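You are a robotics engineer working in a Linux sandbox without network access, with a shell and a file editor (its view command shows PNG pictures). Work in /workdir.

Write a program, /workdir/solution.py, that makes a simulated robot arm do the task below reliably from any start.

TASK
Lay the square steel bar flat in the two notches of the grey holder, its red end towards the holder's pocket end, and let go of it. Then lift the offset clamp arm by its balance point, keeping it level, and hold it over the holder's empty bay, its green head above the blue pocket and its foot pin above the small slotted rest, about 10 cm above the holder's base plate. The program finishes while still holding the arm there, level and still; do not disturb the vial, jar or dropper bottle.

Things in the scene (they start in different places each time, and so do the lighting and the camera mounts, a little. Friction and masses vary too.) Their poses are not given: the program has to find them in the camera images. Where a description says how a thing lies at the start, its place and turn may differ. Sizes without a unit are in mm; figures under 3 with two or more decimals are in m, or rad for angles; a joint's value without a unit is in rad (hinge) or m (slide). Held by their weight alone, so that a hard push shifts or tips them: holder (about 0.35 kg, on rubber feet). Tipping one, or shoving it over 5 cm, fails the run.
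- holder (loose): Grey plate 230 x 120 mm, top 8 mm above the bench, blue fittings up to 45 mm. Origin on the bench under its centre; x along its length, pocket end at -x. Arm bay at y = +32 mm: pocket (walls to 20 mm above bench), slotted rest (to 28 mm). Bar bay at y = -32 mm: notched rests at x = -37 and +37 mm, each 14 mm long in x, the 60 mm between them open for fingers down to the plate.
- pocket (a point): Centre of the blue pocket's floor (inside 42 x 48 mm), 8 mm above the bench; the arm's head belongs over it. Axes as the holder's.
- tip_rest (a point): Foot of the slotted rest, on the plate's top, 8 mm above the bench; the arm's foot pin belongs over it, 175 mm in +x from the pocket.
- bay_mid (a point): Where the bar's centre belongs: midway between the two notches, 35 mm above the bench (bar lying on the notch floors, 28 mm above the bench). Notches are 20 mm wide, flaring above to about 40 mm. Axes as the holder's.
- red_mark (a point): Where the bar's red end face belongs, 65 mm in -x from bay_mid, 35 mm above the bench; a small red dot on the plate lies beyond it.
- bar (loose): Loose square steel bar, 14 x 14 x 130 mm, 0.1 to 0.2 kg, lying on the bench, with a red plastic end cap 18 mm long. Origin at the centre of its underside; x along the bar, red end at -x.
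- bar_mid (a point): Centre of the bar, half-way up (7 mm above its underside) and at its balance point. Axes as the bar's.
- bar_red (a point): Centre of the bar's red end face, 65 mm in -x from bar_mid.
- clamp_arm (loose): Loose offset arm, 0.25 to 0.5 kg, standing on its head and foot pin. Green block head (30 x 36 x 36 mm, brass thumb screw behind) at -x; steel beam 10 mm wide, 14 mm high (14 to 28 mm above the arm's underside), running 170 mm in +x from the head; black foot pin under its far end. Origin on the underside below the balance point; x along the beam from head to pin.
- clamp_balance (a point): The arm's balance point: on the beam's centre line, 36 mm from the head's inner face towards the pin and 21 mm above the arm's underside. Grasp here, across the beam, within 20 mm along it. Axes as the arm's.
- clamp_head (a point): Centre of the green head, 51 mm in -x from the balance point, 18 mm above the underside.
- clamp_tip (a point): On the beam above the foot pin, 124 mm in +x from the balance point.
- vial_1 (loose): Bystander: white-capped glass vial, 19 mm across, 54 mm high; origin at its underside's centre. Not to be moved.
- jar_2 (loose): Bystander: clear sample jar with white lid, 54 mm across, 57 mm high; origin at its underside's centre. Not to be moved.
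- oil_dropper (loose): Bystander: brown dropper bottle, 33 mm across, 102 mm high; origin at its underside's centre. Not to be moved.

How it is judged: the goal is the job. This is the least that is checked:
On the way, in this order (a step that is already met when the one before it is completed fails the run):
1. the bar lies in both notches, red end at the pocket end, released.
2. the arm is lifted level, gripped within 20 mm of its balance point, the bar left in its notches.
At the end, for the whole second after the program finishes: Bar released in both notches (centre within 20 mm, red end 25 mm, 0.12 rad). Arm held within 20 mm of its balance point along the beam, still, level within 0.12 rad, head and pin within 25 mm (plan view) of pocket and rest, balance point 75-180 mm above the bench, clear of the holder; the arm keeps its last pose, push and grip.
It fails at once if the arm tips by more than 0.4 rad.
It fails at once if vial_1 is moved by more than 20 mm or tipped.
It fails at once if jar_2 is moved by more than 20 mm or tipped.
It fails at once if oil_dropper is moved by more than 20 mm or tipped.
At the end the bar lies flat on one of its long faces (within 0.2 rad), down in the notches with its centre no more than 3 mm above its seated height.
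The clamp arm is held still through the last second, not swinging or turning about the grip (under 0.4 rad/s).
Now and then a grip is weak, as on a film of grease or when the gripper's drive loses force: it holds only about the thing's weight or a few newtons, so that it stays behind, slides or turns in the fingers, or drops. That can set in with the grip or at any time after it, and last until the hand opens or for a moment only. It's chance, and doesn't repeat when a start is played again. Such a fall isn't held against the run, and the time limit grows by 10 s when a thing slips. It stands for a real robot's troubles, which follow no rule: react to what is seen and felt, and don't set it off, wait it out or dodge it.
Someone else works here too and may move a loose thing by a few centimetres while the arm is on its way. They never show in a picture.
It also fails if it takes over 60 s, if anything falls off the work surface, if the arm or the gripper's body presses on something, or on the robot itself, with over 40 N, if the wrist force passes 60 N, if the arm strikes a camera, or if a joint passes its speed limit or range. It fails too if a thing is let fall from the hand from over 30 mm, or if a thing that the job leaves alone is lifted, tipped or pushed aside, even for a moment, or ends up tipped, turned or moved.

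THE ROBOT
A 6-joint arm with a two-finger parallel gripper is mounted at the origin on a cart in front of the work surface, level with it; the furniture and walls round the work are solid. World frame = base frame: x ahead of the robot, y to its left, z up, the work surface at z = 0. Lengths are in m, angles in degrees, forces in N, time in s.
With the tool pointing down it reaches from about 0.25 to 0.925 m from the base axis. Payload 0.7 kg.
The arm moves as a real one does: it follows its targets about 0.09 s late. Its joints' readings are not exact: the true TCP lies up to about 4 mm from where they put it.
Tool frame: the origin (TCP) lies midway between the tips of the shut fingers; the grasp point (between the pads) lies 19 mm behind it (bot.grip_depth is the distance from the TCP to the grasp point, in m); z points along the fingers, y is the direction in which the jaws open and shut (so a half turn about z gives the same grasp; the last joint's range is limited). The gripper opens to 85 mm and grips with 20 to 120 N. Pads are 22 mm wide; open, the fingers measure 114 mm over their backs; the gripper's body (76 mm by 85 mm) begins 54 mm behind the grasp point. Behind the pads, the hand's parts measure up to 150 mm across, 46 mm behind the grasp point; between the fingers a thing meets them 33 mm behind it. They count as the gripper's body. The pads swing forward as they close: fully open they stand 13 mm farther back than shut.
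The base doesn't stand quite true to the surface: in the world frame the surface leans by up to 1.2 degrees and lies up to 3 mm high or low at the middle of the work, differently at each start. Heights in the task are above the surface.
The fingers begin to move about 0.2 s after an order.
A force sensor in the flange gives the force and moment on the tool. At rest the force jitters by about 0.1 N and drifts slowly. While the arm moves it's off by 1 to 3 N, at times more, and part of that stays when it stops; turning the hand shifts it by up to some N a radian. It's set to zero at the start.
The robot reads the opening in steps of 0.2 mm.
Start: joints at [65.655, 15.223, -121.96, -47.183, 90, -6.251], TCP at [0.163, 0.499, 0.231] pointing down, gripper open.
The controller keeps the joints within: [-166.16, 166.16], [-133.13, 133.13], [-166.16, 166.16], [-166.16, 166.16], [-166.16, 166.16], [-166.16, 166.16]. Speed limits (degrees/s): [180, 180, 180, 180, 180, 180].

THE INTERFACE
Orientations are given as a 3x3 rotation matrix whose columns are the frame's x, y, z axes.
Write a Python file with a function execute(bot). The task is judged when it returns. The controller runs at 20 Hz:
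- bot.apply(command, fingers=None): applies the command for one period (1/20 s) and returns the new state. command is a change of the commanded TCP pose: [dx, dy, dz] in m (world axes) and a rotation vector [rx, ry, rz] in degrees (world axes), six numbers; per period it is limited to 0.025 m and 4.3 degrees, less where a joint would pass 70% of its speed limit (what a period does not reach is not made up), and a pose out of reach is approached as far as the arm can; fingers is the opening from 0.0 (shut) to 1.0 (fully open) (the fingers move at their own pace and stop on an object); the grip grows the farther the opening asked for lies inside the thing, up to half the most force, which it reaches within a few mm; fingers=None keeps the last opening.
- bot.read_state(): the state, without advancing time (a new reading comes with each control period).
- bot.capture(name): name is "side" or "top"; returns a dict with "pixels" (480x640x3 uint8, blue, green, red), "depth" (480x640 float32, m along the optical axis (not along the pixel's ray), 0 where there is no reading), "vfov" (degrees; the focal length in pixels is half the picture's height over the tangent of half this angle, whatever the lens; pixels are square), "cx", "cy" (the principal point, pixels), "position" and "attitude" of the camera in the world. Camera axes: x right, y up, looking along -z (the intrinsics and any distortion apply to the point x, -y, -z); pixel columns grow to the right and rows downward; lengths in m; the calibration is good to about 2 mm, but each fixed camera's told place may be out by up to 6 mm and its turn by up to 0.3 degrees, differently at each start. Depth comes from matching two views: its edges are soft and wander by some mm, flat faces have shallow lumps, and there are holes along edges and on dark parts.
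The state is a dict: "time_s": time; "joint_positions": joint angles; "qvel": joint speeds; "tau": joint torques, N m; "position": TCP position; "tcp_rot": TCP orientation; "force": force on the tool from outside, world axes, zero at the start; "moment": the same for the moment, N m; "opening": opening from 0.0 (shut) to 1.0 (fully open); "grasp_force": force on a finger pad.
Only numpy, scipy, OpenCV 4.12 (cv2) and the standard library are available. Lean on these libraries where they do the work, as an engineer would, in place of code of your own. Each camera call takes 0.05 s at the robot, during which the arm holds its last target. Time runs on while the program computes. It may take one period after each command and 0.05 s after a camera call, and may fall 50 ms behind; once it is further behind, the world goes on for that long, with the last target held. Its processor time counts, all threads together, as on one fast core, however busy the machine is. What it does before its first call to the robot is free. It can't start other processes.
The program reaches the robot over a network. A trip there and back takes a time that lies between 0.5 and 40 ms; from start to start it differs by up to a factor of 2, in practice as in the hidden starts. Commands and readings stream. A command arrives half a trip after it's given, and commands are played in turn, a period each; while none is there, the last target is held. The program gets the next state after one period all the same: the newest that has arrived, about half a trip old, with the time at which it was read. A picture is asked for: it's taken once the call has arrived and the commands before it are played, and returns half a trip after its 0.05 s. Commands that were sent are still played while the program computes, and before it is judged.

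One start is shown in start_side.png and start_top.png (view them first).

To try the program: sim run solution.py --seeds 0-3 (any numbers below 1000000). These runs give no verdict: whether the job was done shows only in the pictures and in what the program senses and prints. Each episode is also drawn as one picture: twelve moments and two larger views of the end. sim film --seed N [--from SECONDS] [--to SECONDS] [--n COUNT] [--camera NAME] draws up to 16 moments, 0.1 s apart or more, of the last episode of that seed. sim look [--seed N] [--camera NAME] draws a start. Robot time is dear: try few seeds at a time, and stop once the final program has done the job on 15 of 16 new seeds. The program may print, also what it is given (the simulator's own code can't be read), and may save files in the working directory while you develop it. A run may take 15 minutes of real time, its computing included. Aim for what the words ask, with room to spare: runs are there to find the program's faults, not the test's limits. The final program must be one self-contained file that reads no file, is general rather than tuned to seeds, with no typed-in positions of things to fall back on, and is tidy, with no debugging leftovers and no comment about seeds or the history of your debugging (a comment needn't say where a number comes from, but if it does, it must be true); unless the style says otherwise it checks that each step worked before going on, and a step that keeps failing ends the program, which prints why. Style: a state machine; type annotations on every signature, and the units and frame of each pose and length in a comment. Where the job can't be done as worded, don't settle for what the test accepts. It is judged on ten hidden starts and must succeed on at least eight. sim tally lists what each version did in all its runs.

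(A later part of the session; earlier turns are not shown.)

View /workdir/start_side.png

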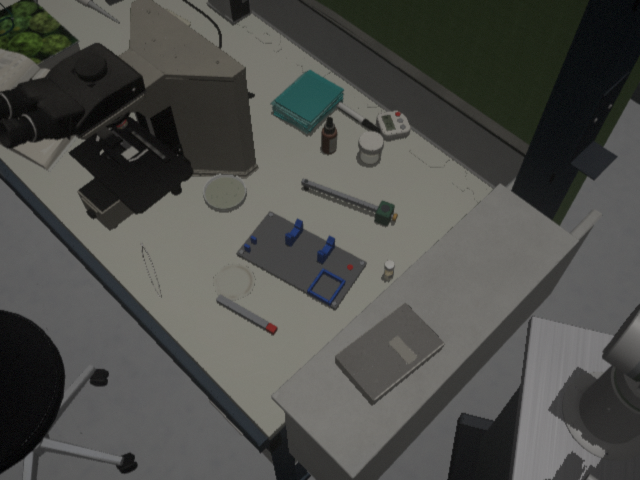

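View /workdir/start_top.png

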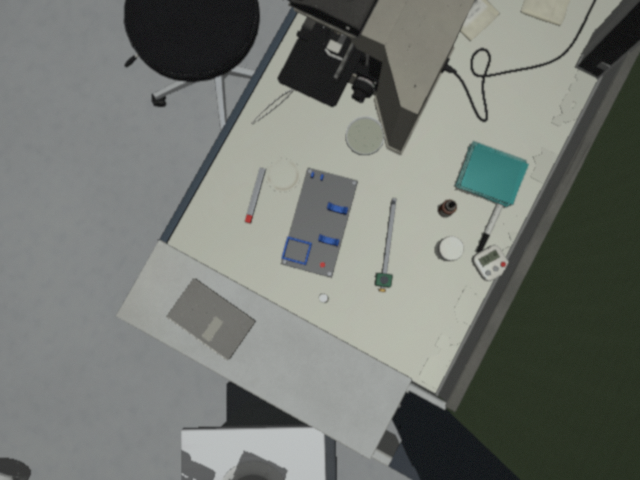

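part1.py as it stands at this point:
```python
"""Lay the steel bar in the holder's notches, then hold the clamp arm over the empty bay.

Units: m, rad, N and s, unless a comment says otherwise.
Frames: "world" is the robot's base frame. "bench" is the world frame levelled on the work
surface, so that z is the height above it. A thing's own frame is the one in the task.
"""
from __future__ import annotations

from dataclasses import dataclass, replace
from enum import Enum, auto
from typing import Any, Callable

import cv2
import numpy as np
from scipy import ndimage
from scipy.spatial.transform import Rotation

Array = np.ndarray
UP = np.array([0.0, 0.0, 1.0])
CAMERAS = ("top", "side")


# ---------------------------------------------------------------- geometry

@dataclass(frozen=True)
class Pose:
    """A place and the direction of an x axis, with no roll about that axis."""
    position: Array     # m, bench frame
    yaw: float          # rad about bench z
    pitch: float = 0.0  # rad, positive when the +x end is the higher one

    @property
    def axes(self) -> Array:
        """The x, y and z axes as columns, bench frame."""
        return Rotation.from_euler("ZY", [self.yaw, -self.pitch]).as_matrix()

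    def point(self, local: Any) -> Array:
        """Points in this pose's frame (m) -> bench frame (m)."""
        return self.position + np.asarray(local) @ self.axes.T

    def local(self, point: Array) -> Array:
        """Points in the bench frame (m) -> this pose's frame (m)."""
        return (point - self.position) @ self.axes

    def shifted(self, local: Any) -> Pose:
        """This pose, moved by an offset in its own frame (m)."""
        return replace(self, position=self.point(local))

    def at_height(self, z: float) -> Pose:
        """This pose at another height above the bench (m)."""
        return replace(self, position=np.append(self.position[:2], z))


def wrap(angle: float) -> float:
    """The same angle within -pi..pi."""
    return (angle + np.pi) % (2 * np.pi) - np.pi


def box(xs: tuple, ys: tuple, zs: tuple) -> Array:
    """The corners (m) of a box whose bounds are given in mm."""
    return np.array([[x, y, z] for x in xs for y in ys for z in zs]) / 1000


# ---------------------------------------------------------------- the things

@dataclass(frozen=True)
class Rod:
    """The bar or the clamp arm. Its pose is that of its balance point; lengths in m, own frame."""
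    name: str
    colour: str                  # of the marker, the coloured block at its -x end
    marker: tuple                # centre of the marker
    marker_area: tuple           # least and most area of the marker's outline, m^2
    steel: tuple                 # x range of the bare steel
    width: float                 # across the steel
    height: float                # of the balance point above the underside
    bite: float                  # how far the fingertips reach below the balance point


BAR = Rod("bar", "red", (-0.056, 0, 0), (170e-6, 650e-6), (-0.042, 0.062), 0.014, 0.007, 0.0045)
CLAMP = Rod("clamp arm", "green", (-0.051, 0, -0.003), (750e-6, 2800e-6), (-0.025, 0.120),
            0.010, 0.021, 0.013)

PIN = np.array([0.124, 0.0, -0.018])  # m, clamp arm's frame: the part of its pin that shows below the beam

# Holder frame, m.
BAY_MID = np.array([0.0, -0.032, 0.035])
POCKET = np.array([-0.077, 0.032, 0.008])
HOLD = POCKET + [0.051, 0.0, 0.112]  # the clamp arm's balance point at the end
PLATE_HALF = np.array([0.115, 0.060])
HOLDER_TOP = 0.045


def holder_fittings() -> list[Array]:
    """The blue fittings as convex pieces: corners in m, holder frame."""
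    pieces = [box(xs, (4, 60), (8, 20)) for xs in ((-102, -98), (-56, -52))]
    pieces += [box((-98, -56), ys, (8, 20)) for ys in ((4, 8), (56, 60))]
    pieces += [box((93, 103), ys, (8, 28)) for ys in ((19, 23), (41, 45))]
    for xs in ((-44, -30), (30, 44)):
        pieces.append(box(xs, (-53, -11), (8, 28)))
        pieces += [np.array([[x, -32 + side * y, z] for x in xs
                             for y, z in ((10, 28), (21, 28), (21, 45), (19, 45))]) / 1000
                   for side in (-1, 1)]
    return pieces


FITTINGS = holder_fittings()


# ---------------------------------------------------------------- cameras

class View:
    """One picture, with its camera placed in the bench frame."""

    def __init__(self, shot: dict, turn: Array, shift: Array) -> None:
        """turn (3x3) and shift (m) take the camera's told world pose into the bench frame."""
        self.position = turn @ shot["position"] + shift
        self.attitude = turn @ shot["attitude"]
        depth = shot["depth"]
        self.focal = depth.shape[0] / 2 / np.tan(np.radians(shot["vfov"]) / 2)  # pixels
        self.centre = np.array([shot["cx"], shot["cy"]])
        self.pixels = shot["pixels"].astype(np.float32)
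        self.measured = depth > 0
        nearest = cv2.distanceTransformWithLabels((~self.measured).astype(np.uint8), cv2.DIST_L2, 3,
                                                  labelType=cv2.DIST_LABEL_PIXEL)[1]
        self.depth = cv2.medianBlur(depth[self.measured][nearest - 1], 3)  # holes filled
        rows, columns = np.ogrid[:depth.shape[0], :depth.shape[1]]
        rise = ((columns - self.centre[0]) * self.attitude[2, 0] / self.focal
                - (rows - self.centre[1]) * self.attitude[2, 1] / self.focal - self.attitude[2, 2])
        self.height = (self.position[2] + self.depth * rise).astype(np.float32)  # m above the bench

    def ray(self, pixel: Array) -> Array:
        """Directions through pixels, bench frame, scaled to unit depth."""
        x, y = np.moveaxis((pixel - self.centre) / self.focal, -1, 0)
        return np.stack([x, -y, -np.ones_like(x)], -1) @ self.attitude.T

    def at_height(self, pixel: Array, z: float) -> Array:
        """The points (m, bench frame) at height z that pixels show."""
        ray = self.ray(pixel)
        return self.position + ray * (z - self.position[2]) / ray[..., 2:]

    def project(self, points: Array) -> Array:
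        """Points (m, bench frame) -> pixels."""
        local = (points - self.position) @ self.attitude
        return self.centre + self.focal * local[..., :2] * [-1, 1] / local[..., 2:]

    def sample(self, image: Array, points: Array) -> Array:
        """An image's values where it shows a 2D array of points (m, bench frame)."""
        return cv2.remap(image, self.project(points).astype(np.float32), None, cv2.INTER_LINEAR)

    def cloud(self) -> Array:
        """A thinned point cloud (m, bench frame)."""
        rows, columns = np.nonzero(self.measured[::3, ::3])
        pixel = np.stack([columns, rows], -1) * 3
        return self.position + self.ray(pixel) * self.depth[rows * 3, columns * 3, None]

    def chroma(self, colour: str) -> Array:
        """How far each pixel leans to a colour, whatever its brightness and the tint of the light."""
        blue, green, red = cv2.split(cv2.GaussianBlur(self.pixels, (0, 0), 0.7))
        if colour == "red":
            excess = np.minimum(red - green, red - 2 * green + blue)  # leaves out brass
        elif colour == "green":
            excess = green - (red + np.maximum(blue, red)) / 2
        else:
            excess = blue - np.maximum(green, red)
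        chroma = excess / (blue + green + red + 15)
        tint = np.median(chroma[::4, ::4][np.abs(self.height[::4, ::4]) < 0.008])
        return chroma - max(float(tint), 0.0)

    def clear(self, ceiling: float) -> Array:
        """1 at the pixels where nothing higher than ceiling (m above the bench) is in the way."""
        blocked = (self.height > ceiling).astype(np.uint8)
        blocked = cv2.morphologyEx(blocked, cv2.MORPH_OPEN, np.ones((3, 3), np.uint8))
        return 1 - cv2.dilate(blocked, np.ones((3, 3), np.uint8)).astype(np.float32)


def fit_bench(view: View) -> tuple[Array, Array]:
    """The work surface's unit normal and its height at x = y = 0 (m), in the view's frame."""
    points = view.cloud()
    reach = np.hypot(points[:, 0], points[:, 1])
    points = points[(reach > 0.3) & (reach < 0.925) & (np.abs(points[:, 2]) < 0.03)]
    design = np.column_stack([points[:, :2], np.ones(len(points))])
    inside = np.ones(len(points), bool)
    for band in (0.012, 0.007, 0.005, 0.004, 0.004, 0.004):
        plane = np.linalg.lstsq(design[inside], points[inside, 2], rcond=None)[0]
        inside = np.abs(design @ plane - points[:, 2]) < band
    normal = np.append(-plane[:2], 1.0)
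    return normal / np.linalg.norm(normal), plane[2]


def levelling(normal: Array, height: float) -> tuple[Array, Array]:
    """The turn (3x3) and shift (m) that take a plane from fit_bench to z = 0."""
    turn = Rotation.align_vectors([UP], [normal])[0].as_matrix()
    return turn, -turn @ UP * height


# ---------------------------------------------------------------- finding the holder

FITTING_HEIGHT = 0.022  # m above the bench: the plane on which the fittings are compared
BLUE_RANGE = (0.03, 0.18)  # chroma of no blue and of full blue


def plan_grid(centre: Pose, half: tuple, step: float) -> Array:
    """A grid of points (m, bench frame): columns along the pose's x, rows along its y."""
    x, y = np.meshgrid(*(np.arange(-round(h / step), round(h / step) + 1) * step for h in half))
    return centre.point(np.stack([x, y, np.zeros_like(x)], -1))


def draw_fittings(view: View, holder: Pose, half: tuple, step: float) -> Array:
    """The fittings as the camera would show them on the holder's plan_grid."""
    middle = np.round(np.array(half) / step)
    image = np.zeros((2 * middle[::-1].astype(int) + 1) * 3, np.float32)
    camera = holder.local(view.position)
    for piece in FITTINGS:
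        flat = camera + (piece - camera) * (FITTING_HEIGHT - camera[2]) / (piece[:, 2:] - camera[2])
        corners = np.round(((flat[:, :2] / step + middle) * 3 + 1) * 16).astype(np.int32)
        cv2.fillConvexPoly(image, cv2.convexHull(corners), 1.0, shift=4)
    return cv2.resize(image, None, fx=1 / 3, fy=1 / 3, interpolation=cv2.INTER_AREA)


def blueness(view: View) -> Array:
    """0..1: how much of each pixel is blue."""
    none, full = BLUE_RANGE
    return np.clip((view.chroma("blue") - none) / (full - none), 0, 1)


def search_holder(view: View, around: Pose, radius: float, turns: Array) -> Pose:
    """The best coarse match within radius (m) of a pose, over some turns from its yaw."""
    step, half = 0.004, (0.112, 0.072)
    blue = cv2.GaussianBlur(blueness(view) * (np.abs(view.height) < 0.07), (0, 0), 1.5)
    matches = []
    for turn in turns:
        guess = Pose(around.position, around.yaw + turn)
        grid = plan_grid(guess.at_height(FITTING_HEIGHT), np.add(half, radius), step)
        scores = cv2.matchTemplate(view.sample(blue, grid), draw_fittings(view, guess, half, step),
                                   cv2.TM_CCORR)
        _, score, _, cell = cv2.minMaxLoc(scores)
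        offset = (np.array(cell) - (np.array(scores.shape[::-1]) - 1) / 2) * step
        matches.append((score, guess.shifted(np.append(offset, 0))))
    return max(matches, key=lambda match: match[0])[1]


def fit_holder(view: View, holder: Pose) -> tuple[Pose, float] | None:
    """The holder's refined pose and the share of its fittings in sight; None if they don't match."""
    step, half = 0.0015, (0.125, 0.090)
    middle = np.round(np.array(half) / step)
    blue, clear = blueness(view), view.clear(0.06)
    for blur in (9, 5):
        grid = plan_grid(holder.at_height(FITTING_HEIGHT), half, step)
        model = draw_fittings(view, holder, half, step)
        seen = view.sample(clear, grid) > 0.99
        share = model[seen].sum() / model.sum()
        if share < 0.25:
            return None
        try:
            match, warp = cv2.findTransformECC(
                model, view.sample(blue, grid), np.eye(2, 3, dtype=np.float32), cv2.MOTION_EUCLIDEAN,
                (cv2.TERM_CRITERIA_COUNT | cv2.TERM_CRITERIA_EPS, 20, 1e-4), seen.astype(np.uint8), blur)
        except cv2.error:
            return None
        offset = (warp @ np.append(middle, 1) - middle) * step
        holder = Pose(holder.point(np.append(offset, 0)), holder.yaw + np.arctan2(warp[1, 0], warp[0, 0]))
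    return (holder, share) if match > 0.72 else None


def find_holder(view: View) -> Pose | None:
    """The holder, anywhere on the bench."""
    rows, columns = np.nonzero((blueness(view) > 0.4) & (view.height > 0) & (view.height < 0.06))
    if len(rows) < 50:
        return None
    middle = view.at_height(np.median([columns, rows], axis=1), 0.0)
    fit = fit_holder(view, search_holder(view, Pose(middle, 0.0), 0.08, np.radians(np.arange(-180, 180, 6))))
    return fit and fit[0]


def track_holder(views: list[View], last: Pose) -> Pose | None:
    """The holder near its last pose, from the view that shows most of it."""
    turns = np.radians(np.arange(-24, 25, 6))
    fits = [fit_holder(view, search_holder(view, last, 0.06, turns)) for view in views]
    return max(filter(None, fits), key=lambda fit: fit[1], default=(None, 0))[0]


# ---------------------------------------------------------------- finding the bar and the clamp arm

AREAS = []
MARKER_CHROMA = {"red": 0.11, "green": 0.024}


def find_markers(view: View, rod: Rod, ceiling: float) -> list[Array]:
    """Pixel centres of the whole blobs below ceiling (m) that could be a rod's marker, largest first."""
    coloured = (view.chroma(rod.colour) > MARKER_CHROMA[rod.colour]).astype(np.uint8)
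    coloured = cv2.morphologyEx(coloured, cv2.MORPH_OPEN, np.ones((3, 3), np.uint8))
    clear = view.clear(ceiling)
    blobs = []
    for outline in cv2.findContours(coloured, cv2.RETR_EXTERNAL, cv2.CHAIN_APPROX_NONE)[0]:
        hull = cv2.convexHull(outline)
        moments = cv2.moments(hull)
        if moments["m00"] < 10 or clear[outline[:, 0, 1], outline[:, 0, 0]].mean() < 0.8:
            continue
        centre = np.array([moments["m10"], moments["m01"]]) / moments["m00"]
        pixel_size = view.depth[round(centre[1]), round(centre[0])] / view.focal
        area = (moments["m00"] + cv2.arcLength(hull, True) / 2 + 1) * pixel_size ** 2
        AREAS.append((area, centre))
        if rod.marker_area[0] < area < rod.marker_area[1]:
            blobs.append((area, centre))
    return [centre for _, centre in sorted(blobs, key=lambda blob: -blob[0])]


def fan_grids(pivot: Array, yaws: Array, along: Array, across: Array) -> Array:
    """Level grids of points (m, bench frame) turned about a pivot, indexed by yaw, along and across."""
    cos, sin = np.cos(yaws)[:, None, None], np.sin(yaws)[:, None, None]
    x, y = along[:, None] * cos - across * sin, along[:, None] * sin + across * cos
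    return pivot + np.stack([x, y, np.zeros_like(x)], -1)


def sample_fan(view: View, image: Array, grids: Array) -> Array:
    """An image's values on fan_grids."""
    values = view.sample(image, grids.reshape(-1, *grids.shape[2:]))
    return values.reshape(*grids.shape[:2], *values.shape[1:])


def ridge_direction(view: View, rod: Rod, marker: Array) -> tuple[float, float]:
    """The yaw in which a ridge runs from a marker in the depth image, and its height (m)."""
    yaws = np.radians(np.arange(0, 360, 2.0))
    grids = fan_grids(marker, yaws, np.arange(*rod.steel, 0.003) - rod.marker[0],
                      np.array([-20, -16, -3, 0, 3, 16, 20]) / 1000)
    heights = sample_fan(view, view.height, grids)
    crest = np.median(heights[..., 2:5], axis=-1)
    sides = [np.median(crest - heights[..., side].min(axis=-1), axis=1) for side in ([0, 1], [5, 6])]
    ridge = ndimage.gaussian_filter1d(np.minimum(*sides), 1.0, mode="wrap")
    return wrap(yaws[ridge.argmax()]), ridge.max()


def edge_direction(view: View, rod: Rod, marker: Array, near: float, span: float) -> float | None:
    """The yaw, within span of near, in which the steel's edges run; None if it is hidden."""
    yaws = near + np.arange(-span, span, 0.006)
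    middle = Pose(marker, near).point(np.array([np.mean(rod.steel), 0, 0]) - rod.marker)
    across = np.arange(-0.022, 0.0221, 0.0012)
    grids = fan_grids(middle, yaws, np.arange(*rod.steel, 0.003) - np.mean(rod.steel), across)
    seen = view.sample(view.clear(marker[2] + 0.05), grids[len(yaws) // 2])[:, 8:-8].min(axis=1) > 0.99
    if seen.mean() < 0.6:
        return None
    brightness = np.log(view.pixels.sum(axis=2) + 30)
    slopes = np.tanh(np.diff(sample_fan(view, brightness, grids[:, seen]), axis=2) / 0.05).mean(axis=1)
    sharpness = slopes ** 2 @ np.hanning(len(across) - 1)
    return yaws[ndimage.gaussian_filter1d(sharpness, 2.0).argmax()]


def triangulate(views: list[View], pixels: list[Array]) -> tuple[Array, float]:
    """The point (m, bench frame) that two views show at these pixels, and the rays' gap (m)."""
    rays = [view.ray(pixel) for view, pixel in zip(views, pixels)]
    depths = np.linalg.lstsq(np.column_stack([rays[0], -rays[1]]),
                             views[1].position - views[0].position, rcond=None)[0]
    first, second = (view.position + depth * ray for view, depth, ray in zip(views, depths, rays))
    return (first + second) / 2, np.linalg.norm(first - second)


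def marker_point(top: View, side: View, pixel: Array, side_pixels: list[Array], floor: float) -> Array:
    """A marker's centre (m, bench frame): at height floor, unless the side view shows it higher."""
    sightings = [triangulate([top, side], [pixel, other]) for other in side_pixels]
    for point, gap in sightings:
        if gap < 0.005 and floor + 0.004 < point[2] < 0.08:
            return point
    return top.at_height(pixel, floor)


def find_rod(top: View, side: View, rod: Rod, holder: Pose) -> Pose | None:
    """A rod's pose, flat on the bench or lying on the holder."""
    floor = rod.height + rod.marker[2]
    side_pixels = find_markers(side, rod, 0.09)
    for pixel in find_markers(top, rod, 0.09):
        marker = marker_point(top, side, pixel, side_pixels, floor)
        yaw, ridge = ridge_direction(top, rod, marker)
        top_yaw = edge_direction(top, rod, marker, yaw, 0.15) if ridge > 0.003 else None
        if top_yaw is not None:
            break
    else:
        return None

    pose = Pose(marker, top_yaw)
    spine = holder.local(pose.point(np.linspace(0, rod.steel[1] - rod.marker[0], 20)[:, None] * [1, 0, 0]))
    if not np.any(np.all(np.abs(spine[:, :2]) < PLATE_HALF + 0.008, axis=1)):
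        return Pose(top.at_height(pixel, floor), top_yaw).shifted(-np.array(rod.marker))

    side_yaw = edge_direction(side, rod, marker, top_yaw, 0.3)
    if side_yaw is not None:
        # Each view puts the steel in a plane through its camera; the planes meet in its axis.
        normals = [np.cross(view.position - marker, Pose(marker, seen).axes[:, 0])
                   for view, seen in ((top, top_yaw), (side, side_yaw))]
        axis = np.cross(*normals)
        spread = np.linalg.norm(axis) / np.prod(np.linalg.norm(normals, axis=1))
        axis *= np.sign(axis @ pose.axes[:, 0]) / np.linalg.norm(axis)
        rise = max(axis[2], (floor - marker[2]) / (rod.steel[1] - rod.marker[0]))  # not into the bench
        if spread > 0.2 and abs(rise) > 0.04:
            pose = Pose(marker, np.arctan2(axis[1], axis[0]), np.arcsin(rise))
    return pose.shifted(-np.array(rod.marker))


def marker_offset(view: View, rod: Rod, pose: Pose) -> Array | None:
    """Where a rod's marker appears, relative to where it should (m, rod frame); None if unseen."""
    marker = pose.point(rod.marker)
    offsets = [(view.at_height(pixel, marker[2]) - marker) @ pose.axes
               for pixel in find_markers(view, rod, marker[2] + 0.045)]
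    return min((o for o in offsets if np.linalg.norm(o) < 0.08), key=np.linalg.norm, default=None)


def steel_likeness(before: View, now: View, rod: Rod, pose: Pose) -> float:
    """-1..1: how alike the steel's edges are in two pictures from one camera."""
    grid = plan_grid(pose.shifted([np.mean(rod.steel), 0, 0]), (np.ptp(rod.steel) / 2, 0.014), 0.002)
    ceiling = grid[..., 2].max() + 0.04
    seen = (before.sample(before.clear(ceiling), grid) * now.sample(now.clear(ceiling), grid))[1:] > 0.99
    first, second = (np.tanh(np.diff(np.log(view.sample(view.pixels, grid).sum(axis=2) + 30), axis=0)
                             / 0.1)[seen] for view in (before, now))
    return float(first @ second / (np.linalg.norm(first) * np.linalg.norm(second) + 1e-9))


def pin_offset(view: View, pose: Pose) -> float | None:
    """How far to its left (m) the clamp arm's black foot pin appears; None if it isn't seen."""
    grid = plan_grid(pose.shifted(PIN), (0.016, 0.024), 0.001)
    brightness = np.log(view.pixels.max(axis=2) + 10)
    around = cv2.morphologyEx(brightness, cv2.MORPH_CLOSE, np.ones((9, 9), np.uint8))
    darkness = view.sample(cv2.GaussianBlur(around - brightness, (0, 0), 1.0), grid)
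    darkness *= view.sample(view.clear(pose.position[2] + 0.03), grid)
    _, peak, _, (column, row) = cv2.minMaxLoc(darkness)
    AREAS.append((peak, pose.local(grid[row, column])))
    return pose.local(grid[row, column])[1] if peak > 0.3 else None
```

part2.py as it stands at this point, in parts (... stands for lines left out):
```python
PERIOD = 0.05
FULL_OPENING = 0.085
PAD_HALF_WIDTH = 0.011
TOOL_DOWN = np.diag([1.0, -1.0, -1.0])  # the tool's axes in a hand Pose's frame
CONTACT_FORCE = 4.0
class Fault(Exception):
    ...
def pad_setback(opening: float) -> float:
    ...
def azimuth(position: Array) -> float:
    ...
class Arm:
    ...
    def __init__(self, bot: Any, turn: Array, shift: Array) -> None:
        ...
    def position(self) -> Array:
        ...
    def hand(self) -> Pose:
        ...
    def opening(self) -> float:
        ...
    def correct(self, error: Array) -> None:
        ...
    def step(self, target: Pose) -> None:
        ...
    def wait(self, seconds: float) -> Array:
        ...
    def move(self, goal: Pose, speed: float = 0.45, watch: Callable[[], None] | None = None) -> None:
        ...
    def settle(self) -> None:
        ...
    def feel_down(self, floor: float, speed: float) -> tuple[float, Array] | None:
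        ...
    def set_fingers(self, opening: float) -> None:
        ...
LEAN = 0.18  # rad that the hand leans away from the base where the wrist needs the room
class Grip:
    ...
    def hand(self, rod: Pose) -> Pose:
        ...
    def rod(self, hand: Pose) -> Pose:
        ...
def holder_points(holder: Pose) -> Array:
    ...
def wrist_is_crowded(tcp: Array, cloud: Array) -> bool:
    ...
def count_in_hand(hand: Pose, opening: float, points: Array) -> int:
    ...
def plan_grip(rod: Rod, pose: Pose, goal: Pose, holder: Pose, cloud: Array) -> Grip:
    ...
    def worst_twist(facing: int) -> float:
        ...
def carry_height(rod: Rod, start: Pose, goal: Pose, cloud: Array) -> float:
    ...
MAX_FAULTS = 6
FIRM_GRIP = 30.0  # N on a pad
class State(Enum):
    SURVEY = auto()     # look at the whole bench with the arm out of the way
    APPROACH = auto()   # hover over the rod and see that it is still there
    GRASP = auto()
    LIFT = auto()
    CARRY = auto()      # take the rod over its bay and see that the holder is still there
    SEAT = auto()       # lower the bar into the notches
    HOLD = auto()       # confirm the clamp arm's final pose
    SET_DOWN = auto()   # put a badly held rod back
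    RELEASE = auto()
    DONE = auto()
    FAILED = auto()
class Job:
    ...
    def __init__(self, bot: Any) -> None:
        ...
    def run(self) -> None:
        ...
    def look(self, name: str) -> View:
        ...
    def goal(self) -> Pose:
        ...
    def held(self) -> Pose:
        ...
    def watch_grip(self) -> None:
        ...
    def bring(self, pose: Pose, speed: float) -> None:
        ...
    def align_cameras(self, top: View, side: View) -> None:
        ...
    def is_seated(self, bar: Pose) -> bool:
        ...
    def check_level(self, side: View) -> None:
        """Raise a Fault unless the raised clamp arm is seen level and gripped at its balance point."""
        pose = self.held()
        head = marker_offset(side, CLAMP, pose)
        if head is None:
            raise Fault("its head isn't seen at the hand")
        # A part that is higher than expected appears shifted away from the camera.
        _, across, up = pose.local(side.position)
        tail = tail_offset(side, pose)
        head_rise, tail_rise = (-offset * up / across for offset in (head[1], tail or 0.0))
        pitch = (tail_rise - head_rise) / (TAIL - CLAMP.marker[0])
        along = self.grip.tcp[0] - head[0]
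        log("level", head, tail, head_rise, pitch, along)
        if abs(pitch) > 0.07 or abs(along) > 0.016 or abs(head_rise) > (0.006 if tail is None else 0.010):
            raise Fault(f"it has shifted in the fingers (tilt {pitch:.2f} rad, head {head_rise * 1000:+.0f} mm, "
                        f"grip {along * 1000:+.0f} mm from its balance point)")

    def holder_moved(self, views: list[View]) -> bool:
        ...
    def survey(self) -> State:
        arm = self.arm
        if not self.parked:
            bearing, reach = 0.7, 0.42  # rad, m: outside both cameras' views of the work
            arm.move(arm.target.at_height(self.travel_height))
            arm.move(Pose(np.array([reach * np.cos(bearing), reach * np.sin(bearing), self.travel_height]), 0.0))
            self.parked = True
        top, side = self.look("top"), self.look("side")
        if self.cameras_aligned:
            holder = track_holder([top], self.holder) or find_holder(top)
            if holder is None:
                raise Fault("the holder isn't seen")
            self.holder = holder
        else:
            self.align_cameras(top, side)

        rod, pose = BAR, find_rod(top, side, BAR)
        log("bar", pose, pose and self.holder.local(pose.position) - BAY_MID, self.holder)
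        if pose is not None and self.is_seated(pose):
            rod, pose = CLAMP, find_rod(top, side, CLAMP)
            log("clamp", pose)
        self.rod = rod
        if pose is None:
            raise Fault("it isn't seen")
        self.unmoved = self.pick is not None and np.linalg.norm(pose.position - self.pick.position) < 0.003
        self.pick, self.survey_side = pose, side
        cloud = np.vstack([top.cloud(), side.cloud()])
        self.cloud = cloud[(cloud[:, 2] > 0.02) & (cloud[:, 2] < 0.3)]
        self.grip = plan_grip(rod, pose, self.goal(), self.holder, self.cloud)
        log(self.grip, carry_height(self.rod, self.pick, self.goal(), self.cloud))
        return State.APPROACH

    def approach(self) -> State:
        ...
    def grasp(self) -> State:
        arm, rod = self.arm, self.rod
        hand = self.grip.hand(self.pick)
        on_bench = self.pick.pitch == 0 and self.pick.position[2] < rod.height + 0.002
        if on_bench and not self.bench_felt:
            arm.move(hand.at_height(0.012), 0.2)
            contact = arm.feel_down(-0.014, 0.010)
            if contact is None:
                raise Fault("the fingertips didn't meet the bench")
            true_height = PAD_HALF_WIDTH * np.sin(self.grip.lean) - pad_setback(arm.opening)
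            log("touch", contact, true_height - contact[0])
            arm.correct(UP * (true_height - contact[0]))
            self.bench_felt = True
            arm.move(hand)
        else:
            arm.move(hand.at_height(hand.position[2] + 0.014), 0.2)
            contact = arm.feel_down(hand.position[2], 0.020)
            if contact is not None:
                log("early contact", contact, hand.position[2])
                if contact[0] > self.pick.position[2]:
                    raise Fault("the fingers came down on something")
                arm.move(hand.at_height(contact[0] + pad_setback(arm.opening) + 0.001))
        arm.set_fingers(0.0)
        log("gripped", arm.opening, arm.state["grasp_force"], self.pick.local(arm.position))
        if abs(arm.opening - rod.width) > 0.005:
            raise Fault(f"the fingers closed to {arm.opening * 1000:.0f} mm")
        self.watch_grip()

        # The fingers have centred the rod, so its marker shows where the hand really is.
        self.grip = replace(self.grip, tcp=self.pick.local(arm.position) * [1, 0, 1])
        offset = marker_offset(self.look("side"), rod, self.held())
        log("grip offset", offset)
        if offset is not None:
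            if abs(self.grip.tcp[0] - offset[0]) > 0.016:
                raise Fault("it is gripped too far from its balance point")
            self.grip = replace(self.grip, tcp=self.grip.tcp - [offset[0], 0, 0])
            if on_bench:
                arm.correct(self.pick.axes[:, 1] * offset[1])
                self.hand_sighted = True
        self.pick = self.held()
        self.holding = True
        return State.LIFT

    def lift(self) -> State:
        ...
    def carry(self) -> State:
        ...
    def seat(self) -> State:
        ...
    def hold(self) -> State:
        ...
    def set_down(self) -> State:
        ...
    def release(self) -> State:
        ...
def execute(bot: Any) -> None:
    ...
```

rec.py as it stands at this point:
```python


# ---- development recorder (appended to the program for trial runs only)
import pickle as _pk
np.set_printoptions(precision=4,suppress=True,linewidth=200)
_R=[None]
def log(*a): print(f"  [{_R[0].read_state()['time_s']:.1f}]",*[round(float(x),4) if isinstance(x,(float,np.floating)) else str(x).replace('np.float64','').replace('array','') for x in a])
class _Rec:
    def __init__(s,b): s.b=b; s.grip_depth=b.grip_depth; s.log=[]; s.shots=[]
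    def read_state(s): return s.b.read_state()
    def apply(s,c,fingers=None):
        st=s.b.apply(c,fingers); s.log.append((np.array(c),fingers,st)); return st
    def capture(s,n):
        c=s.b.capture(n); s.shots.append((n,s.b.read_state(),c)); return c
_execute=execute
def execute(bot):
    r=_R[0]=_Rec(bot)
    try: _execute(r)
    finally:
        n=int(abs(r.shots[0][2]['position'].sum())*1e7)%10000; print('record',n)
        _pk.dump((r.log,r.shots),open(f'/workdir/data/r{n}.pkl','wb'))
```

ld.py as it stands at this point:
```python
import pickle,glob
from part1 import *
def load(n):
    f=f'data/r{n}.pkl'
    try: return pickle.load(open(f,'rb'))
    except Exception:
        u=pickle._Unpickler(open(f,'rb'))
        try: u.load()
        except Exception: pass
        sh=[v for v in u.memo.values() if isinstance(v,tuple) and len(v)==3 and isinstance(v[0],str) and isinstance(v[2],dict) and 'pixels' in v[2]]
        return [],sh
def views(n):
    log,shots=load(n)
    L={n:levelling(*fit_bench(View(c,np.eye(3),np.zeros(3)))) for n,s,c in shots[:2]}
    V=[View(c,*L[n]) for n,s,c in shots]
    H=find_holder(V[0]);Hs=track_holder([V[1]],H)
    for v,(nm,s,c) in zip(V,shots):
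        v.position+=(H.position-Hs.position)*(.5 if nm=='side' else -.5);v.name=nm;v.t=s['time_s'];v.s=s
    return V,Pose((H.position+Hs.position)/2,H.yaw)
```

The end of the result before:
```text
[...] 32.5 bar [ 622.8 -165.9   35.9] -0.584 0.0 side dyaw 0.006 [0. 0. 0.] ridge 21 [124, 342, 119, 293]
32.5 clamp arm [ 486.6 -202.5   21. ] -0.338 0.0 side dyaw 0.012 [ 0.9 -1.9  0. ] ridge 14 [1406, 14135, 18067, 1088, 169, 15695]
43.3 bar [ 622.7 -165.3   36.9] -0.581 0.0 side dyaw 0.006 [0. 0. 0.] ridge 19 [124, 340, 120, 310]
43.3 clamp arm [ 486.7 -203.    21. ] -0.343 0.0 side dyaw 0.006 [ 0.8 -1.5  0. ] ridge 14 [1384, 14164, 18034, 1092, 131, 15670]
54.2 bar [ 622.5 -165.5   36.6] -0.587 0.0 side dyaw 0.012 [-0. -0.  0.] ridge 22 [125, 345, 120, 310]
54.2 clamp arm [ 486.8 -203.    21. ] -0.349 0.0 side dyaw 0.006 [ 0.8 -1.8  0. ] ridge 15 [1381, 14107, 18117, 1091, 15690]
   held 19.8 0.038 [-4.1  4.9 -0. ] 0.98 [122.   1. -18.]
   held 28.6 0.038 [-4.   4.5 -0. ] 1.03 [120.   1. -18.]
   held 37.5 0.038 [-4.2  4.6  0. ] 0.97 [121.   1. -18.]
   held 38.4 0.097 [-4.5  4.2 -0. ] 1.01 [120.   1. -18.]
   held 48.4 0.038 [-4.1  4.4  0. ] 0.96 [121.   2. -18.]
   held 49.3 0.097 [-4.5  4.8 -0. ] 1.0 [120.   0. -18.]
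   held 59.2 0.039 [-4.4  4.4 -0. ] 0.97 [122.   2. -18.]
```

```bash
cd /workdir; python3 - <<'E'
s=open('part1.py').read()
s='\n'.join(l for l in s.split('\n') if 'AREAS' not in l)
s=s.replace("(170e-6, 650e-6)","(160e-6, 650e-6)").replace("(750e-6, 2800e-6)","(650e-6, 2600e-6)")
open('part1.py','w').write(s)
s=open('part2.py').read()
s=s.replace("find_rod(top, side, BAR)","find_rod(top, side, BAR, self.holder)").replace("find_rod(top, side, CLAMP)","find_rod(top, side, CLAMP, self.holder)")
s=s.replace('''        tail = tail_offset(side, pose)
        head_rise, tail_rise = (-offset * up / across for offset in (head[1], tail or 0.0))
        pitch = (tail_rise - head_rise) / (TAIL - CLAMP.marker[0])
        along = self.grip.tcp[0] - head[0]
        log("level", head, tail, head_rise, pitch, along)
        if abs(pitch) > 0.07 or abs(along) > 0.016 or abs(head_rise) > (0.006 if tail is None else 0.010):
''','''        head_rise = -head[1] * up / across
        pin = pin_offset(side, pose)
        if pin is None:
            pitch = head_rise / CLAMP.marker[0]
        else:
            pitch = (-pin * up / across - head_rise) / (PIN[0] - CLAMP.marker[0])
        along = self.grip.tcp[0] - head[0]
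        log("level", head, pin, head_rise, pitch, along)
        if abs(pitch) > (0.1 if pin is None else 0.07) or abs(along) > 0.016 or abs(head_rise) > 0.012:
''')
s=s.replace("            if on_bench:\n                arm.correct","            if on_bench and rod is BAR:\n                arm.correct")
open('part2.py','w').write(s)
s=open('rec.py').read()
s=s.replace("        _pk.dump((r.log,r.shots),open(f'/workdir/data/r{n}.pkl','wb'))","        _pk.dump((r.log,r.shots[:26]),open(f'/workdir/data/r{n}.pkl','wb'))\n        if r.shots[26:]: _pk.dump(r.shots[26:52],open(f'/workdir/data/s{n}.pkl','wb'))")
s=s.replace("def log(*a): print(","def log(*a): print(").replace(".replace('array','')",".replace('array','').replace('position=','').replace('Pose','')")
s=s.replace("np.set_printoptions(precision=4,suppress=True,linewidth=200)","np.set_printoptions(precision=4,suppress=True,linewidth=200)\nPose.__repr__=lambda p:f'{(p.position*1000).round(1)} y{p.yaw:.3f} p{p.pitch:.3f}'")
open('rec.py','w').write(s)
s=open('ld.py').read()
s=s.replace("    try: return pickle.load(open(f,'rb'))","    try:\n        a,b=pickle.load(open(f,'rb'))\n        return a,b+[x for g in glob.glob(f'data/s{n}.pkl') for x in pickle.load(open(g,'rb'))]")
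open('ld.py','w').write(s)
E
cat part1.py part2.py rec.py > t.py; sim run t.py --seeds 4-7
```

```text
seed 4: ran (24.24 s, 0.42 s of it while the program computed)
  peaks (forces smoothed over 0.04 s; joint_speed as a share of its limit): {'wrist_N': 13.6, 'joint_speed': 0.34}
  printed:
      [0.4] bar [705.5  53.    7. ] y-0.601 p0.000 [-0.0488  0.2284 -0.028 ] [ 640.9 -138.8    0. ] y-0.568 p0.000
      [0.4] Grip(tcp=([ 0.    ,  0.    , -0.0045]), opening=0.044, facing=1, lean=0.0) 0.079
      [4.0] hover [-0.0015 -0.0009  0.    ] [-0.0015 -0.0008  0.    ] 0.8308
      [5.5] touch ((0.00479919493342852), ([-2.4557,  0.2722,  5.3404])) -0.0074
      [6.3] gripped 0.012 63.3076 [ 0.0002  0.0001 -0.0044]
      [6.3] grip offset [-0.0018 -0.0021  0.    ]
      [9.2] holder [-0. -0.  0.] 0.0041
      [9.2] bay offset [-0.0004 -0.0011 -0.    ]
      [11.3] seat ((0.030843595842188855), ([-1.5992,  0.6639,  5.0217])) 0.0306
      [15.0] bar [ 623.  -166.1   36.1] y-0.581 p0.000 [-0.0004 -0.0006  0.0011] [ 640.9 -138.8    0. ] y-0.568 p0.000
      [15.0] clamp [ 486.6 -201.7   21. ] y-0.320 p0.000
      [15.0] Grip(tcp=([ 0.   ,  0.   , -0.013]), opening=0.04, facing=1, lean=0.0) 0.093
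      [17.9] hover [ 0.001  -0.0021  0.    ] [ 0.0007 -0.0017  0.    ] 0.8815
      [19.9] gripped 0.0085 61.3933 [-0.0006  0.0003 -0.0128]
      [20.0] grip offset [ 0.0008 -0.0015  0.    ]
      [21.0] level [ 0.0003 -0.0014 -0.    ] -0.002 0.0023 0.0063 -0.0017
      [22.9] holder [ 0.0003 -0.0001  0.    ] -0.0002
      [22.9] caps [([ 0.0002, -0.0004, -0.    ]), ([-0.0002,  0.0005, -0.    ])]
      [22.9] level [0.0023 0.0001 0.    ] 0.001 -0.0004 -0.014 -0.0038
    Done.
    record 1630
seed 5: ran (25.38 s, 0.37 s of it while the program computed)
  peaks (forces smoothed over 0.04 s; joint_speed as a share of its limit): {'wrist_N': 13.1, 'joint_speed': 0.35}
  printed:
      [0.4] bar [673.5 -39.9   7. ] y-0.745 p0.000 [ 0.0537  0.1469 -0.028 ] [ 572.2 -116.3    0. ] y-0.487 p0.000
      [0.4] Grip(tcp=([ 0.    ,  0.    , -0.0045]), opening=0.044, facing=1, lean=0.0) 0.079
      [4.2] hover [-0.0007 -0.0002  0.    ] [-0.0011 -0.0004  0.    ] 0.7562
      [6.3] touch ((-0.00012690248755293143), ([-2.7044,  0.4714,  6.7385])) -0.0025
      [7.0] gripped 0.012 62.9732 [ 0.0002  0.0007 -0.0042]
      [7.1] grip offset [-0.0008 -0.0007  0.    ]
      [9.5] holder [-0. -0.  0.] 0.0052
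      [9.5] bay offset [-0.0004 -0.001   0.    ]
      [11.6] seat ((0.031609665151243166), ([-0.6036,  0.4717,  4.7583])) 0.0308
      [15.0] bar [ 557.  -145.    36.2] y-0.495 p0.000 [-0.0001 -0.0005  0.0012] [ 572.3 -116.3    0. ] y-0.487 p0.000
      [15.0] clamp [ 467.6 -349.    21. ] y-0.664 p0.000
      [15.0] Grip(tcp=([ 0.   ,  0.   , -0.011]), opening=0.04, facing=1, lean=0.18) 0.093
      [18.3] hover [ 0.0014 -0.0006  0.    ] [ 0.0015 -0.0005  0.    ] 0.7818
      [20.4] gripped 0.0085 61.8642 [ 0.      0.0005 -0.0106]
      [20.4] grip offset [ 0.0019 -0.0015  0.    ]
      [21.4] level [ 0.0005 -0.0028  0.    ] -0.002 0.0048 -0.008 -0.0024
      [24.0] holder [-0.  0.  0.] 0.0023
      [24.0] caps [([ 0.0003, -0.0026, -0.    ]), ([-0.0002,  0.0001, -0.    ])]
      [24.0] level [ 0.0003 -0.0009  0.    ] 0.0 0.0021 -0.0121 -0.0021
    Done.
    record 5326
seed 6: ran (24.45 s, 0.38 s of it while the program computed)
  peaks (forces smoothed over 0.04 s; joint_speed as a share of its limit): {'wrist_N': 12.13, 'joint_speed': 0.34}
  printed:
      [0.4] bar [612.5  22.1   7. ] y0.011 p0.000 [-0.0084  0.2461 -0.028 ] [ 528.1 -174.8    0. ] y-0.444 p0.000
      [0.4] Grip(tcp=([ 0.    ,  0.    , -0.0025]), opening=0.044, facing=1, lean=0.18) 0.079
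      [3.7] hover [ 0.0005 -0.0009  0.    ] [ 0.0004 -0.0002  0.    ] 0.9722
      [5.9] touch ((-0.0014728439558326471), ([-3.3584, -1.6455,  6.6334])) 0.0009
      [6.7] gripped 0.012 62.5753 [-0.0001  0.0006 -0.0025]
      [6.7] grip offset [ 0.0002 -0.001   0.    ]
      [9.7] holder [ 0.0001 -0.0001  0.    ] -0.0086
      [9.7] bay offset [-0.0017  0.0017  0.    ]
      [11.8] seat ((0.032498984404837936), ([0.6006, 0.3545, 6.1678])) 0.0325
      [15.3] bar [ 514.  -204.7   35.6] y-0.447 p0.000 [ 0.0001 -0.001   0.0006] [ 528.1 -174.8    0. ] y-0.444 p0.000
      [15.3] clamp [ 488.4 -274.8   21. ] y-0.337 p0.000
      [15.3] Grip(tcp=([ 0.   ,  0.   , -0.013]), opening=0.04, facing=1, lean=0.0) 0.093
      [18.3] hover [-0.0006  0.0013  0.    ] [-0.0008  0.0008  0.    ] 0.9231
      [20.4] gripped 0.0085 61.6695 [-0.0006  0.0004 -0.0129]
      [20.4] grip offset [-0.0006 -0.0015  0.    ]
      [21.5] level [-0.0003 -0.0009 -0.    ] -0.003 0.0014 0.0189 0.0003
      [23.1] holder [ 0.0003 -0.0004  0.    ] 0.001
      [23.1] caps [None, ([ 0.   , -0.001, -0.   ])]
      [23.1] level [0.0007 0.0003 0.    ] -0.002 -0.0006 0.027 -0.0008
    Done.
    record 9093
seed 7: ran (60.18 s, 0.79 s of it while the program computed)
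  peaks (forces smoothed over 0.04 s; joint_speed as a share of its limit): {'wrist_N': 11.27, 'joint_speed': 0.35}
  printed:
      [0.4] bar [660.4  -1.7   7. ] y-0.916 p0.000 [-0.05    0.2336 -0.028 ] [ 606.8 -202.4    0. ] y-0.504 p0.000
      [0.4] Grip(tcp=([ 0.    ,  0.    , -0.0025]), opening=0.044, facing=1, lean=0.18) 0.079
      [4.5] hover [ 0.0009 -0.0009  0.    ] [ 0.0014 -0.0011  0.    ] 0.5955
      [6.7] touch ((-0.0016260609596552129), ([-2.5845,  0.5981,  5.8534])) 0.001
      [7.5] gripped 0.012 62.4835 [-0.0002  0.0005 -0.0024]
      [7.5] grip offset [0.0018 0.0018 0.    ]
      [10.5] holder [-0.0001 -0.0001  0.    ] -0.0014
      [10.5] bay offset [-0.0014 -0.0002 -0.    ]
      [12.6] seat ((0.032357465553759956), ([-1.6393,  0.8614,  6.5007])) 0.0326
      [16.4] bar [ 591.3 -232.1   35.5] y-0.508 p0.000 [ 0.0007 -0.0015  0.0005] [ 606.8 -202.5    0. ] y-0.504 p0.000
      [16.4] clamp [ 462.6 -333.7   21. ] y-0.256 p0.000
      [16.4] Grip(tcp=([ 0.   ,  0.   , -0.011]), opening=0.04, facing=1, lean=0.18) 0.093
      [19.7] hover [ 0.0026 -0.006   0.    ] [0.0013 0.0004 0.    ] 0.7683
    19.6 s, APPROACH, clamp arm: it seems to have been moved
      [22.9] bar [ 591.2 -232.1   35.5] y-0.508 p0.000 [ 0.0006 -0.0015  0.0005] [ 606.8 -202.5    0. ] y-0.503 p0.000
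      [22.9] clamp [ 462.6 -333.7   21. ] y-0.256 p0.000
      [22.9] Grip(tcp=([ 0.   ,  0.   , -0.011]), opening=0.04, facing=1, lean=0.18) 0.093
      [26.2] hover [ 0.0026 -0.0059  0.    ] [ 0.0024 -0.0018  0.    ] 0.7661
    26.2 s, APPROACH, clamp arm: it seems to have been moved
      [29.4] bar [ 591.3 -232.    35.8] y-0.507 p0.000 [ 0.0007 -0.0014  0.0008] [ 606.8 -202.5    0. ] y-0.503 p0.000
      [29.4] clamp [ 462.6 -333.7   21. ] y-0.256 p0.000
      [29.4] Grip(tcp=([ 0.   ,  0.   , -0.011]), opening=0.04, facing=1, lean=0.18) 0.093
      [32.7] hover [ 0.0026 -0.006   0.    ] [ 0.0015 -0.0002  0.    ] 0.7734
    32.7 s, APPROACH, clamp arm: it seems to have been moved
      [35.9] bar [ 591.3 -232.    35.8] y-0.507 p0.000 [ 0.0007 -0.0014  0.0008] [ 606.8 -202.5    0. ] y-0.503 p0.000
      [35.9] clamp [ 462.6 -333.8   21. ] y-0.256 p0.000
      [35.9] Grip(tcp=([ 0.   ,  0.   , -0.011]), opening=0.04, facing=1, lean=0.18) 0.093
      [39.2] hover [ 0.0025 -0.0058  0.    ] [ 0.002  -0.0014  0.    ] 0.7778
    39.2 s, APPROACH, clamp arm: it seems to have been moved
      [42.4] bar [ 591.3 -232.1   35.8] y-0.508 p0.000 [ 0.0007 -0.0015  0.0008] [ 606.8 -202.5    0. ] y-0.503 p0.000
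      [42.4] clamp [ 462.6 -333.8   21. ] y-0.256 p0.000
      [42.4] Grip(tcp=([ 0.   ,  0.   , -0.011]), opening=0.04, facing=1, lean=0.18) 0.093
      [45.8] hover [ 0.0027 -0.0057  0.    ] [ 0.0017 -0.0004  0.    ] 0.7623
    45.7 s, APPROACH, clamp arm: it seems to have been moved
      [48.9] bar [ 591.3 -232.1   35.8] y-0.508 p0.000 [ 0.0007 -0.0015  0.0008] [ 606.8 -202.4    0. ] y-0.504 p0.000
      [48.9] clamp [ 462.6 -333.7   21. ] y-0.256 p0.000
      [48.9] Grip(tcp=([ 0.   ,  0.   , -0.011]), opening=0.04, facing=1, lean=0.18) 0.093
      [52.3] hover [ 0.0027 -0.0061  0.    ] [ 0.0016 -0.0017  0.    ] 0.7698
    52.2 s, APPROACH, clamp arm: it seems to have been moved
      [55.4] bar [ 591.3 -232.1   35.8] y-0.508 p0.000 [ 0.0007 -0.0015  0.0008] [ 606.8 -202.5    0. ] y-0.503 p0.000
      [55.4] clamp [ 462.6 -333.7   21. ] y-0.256 p0.000
      [55.4] Grip(tcp=([ 0.   ,  0.   , -0.011]), opening=0.04, facing=1, lean=0.18) 0.093
      [58.8] hover [ 0.0026 -0.0059  0.    ] [ 0.0018 -0.0007  0.    ] 0.766
    58.7 s, APPROACH, clamp arm: it seems to have been moved
    Giving up: too many steps failed, see above.
    record 5850
seed 4 drawn, picture: /workdir/pics/film_11_4.png
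seed 5 drawn, picture: /workdir/pics/film_11_5.png
seed 6 drawn, picture: /workdir/pics/film_11_6.png
seed 7 drawn, picture: /workdir/pics/film_11_7.png
4 run
```

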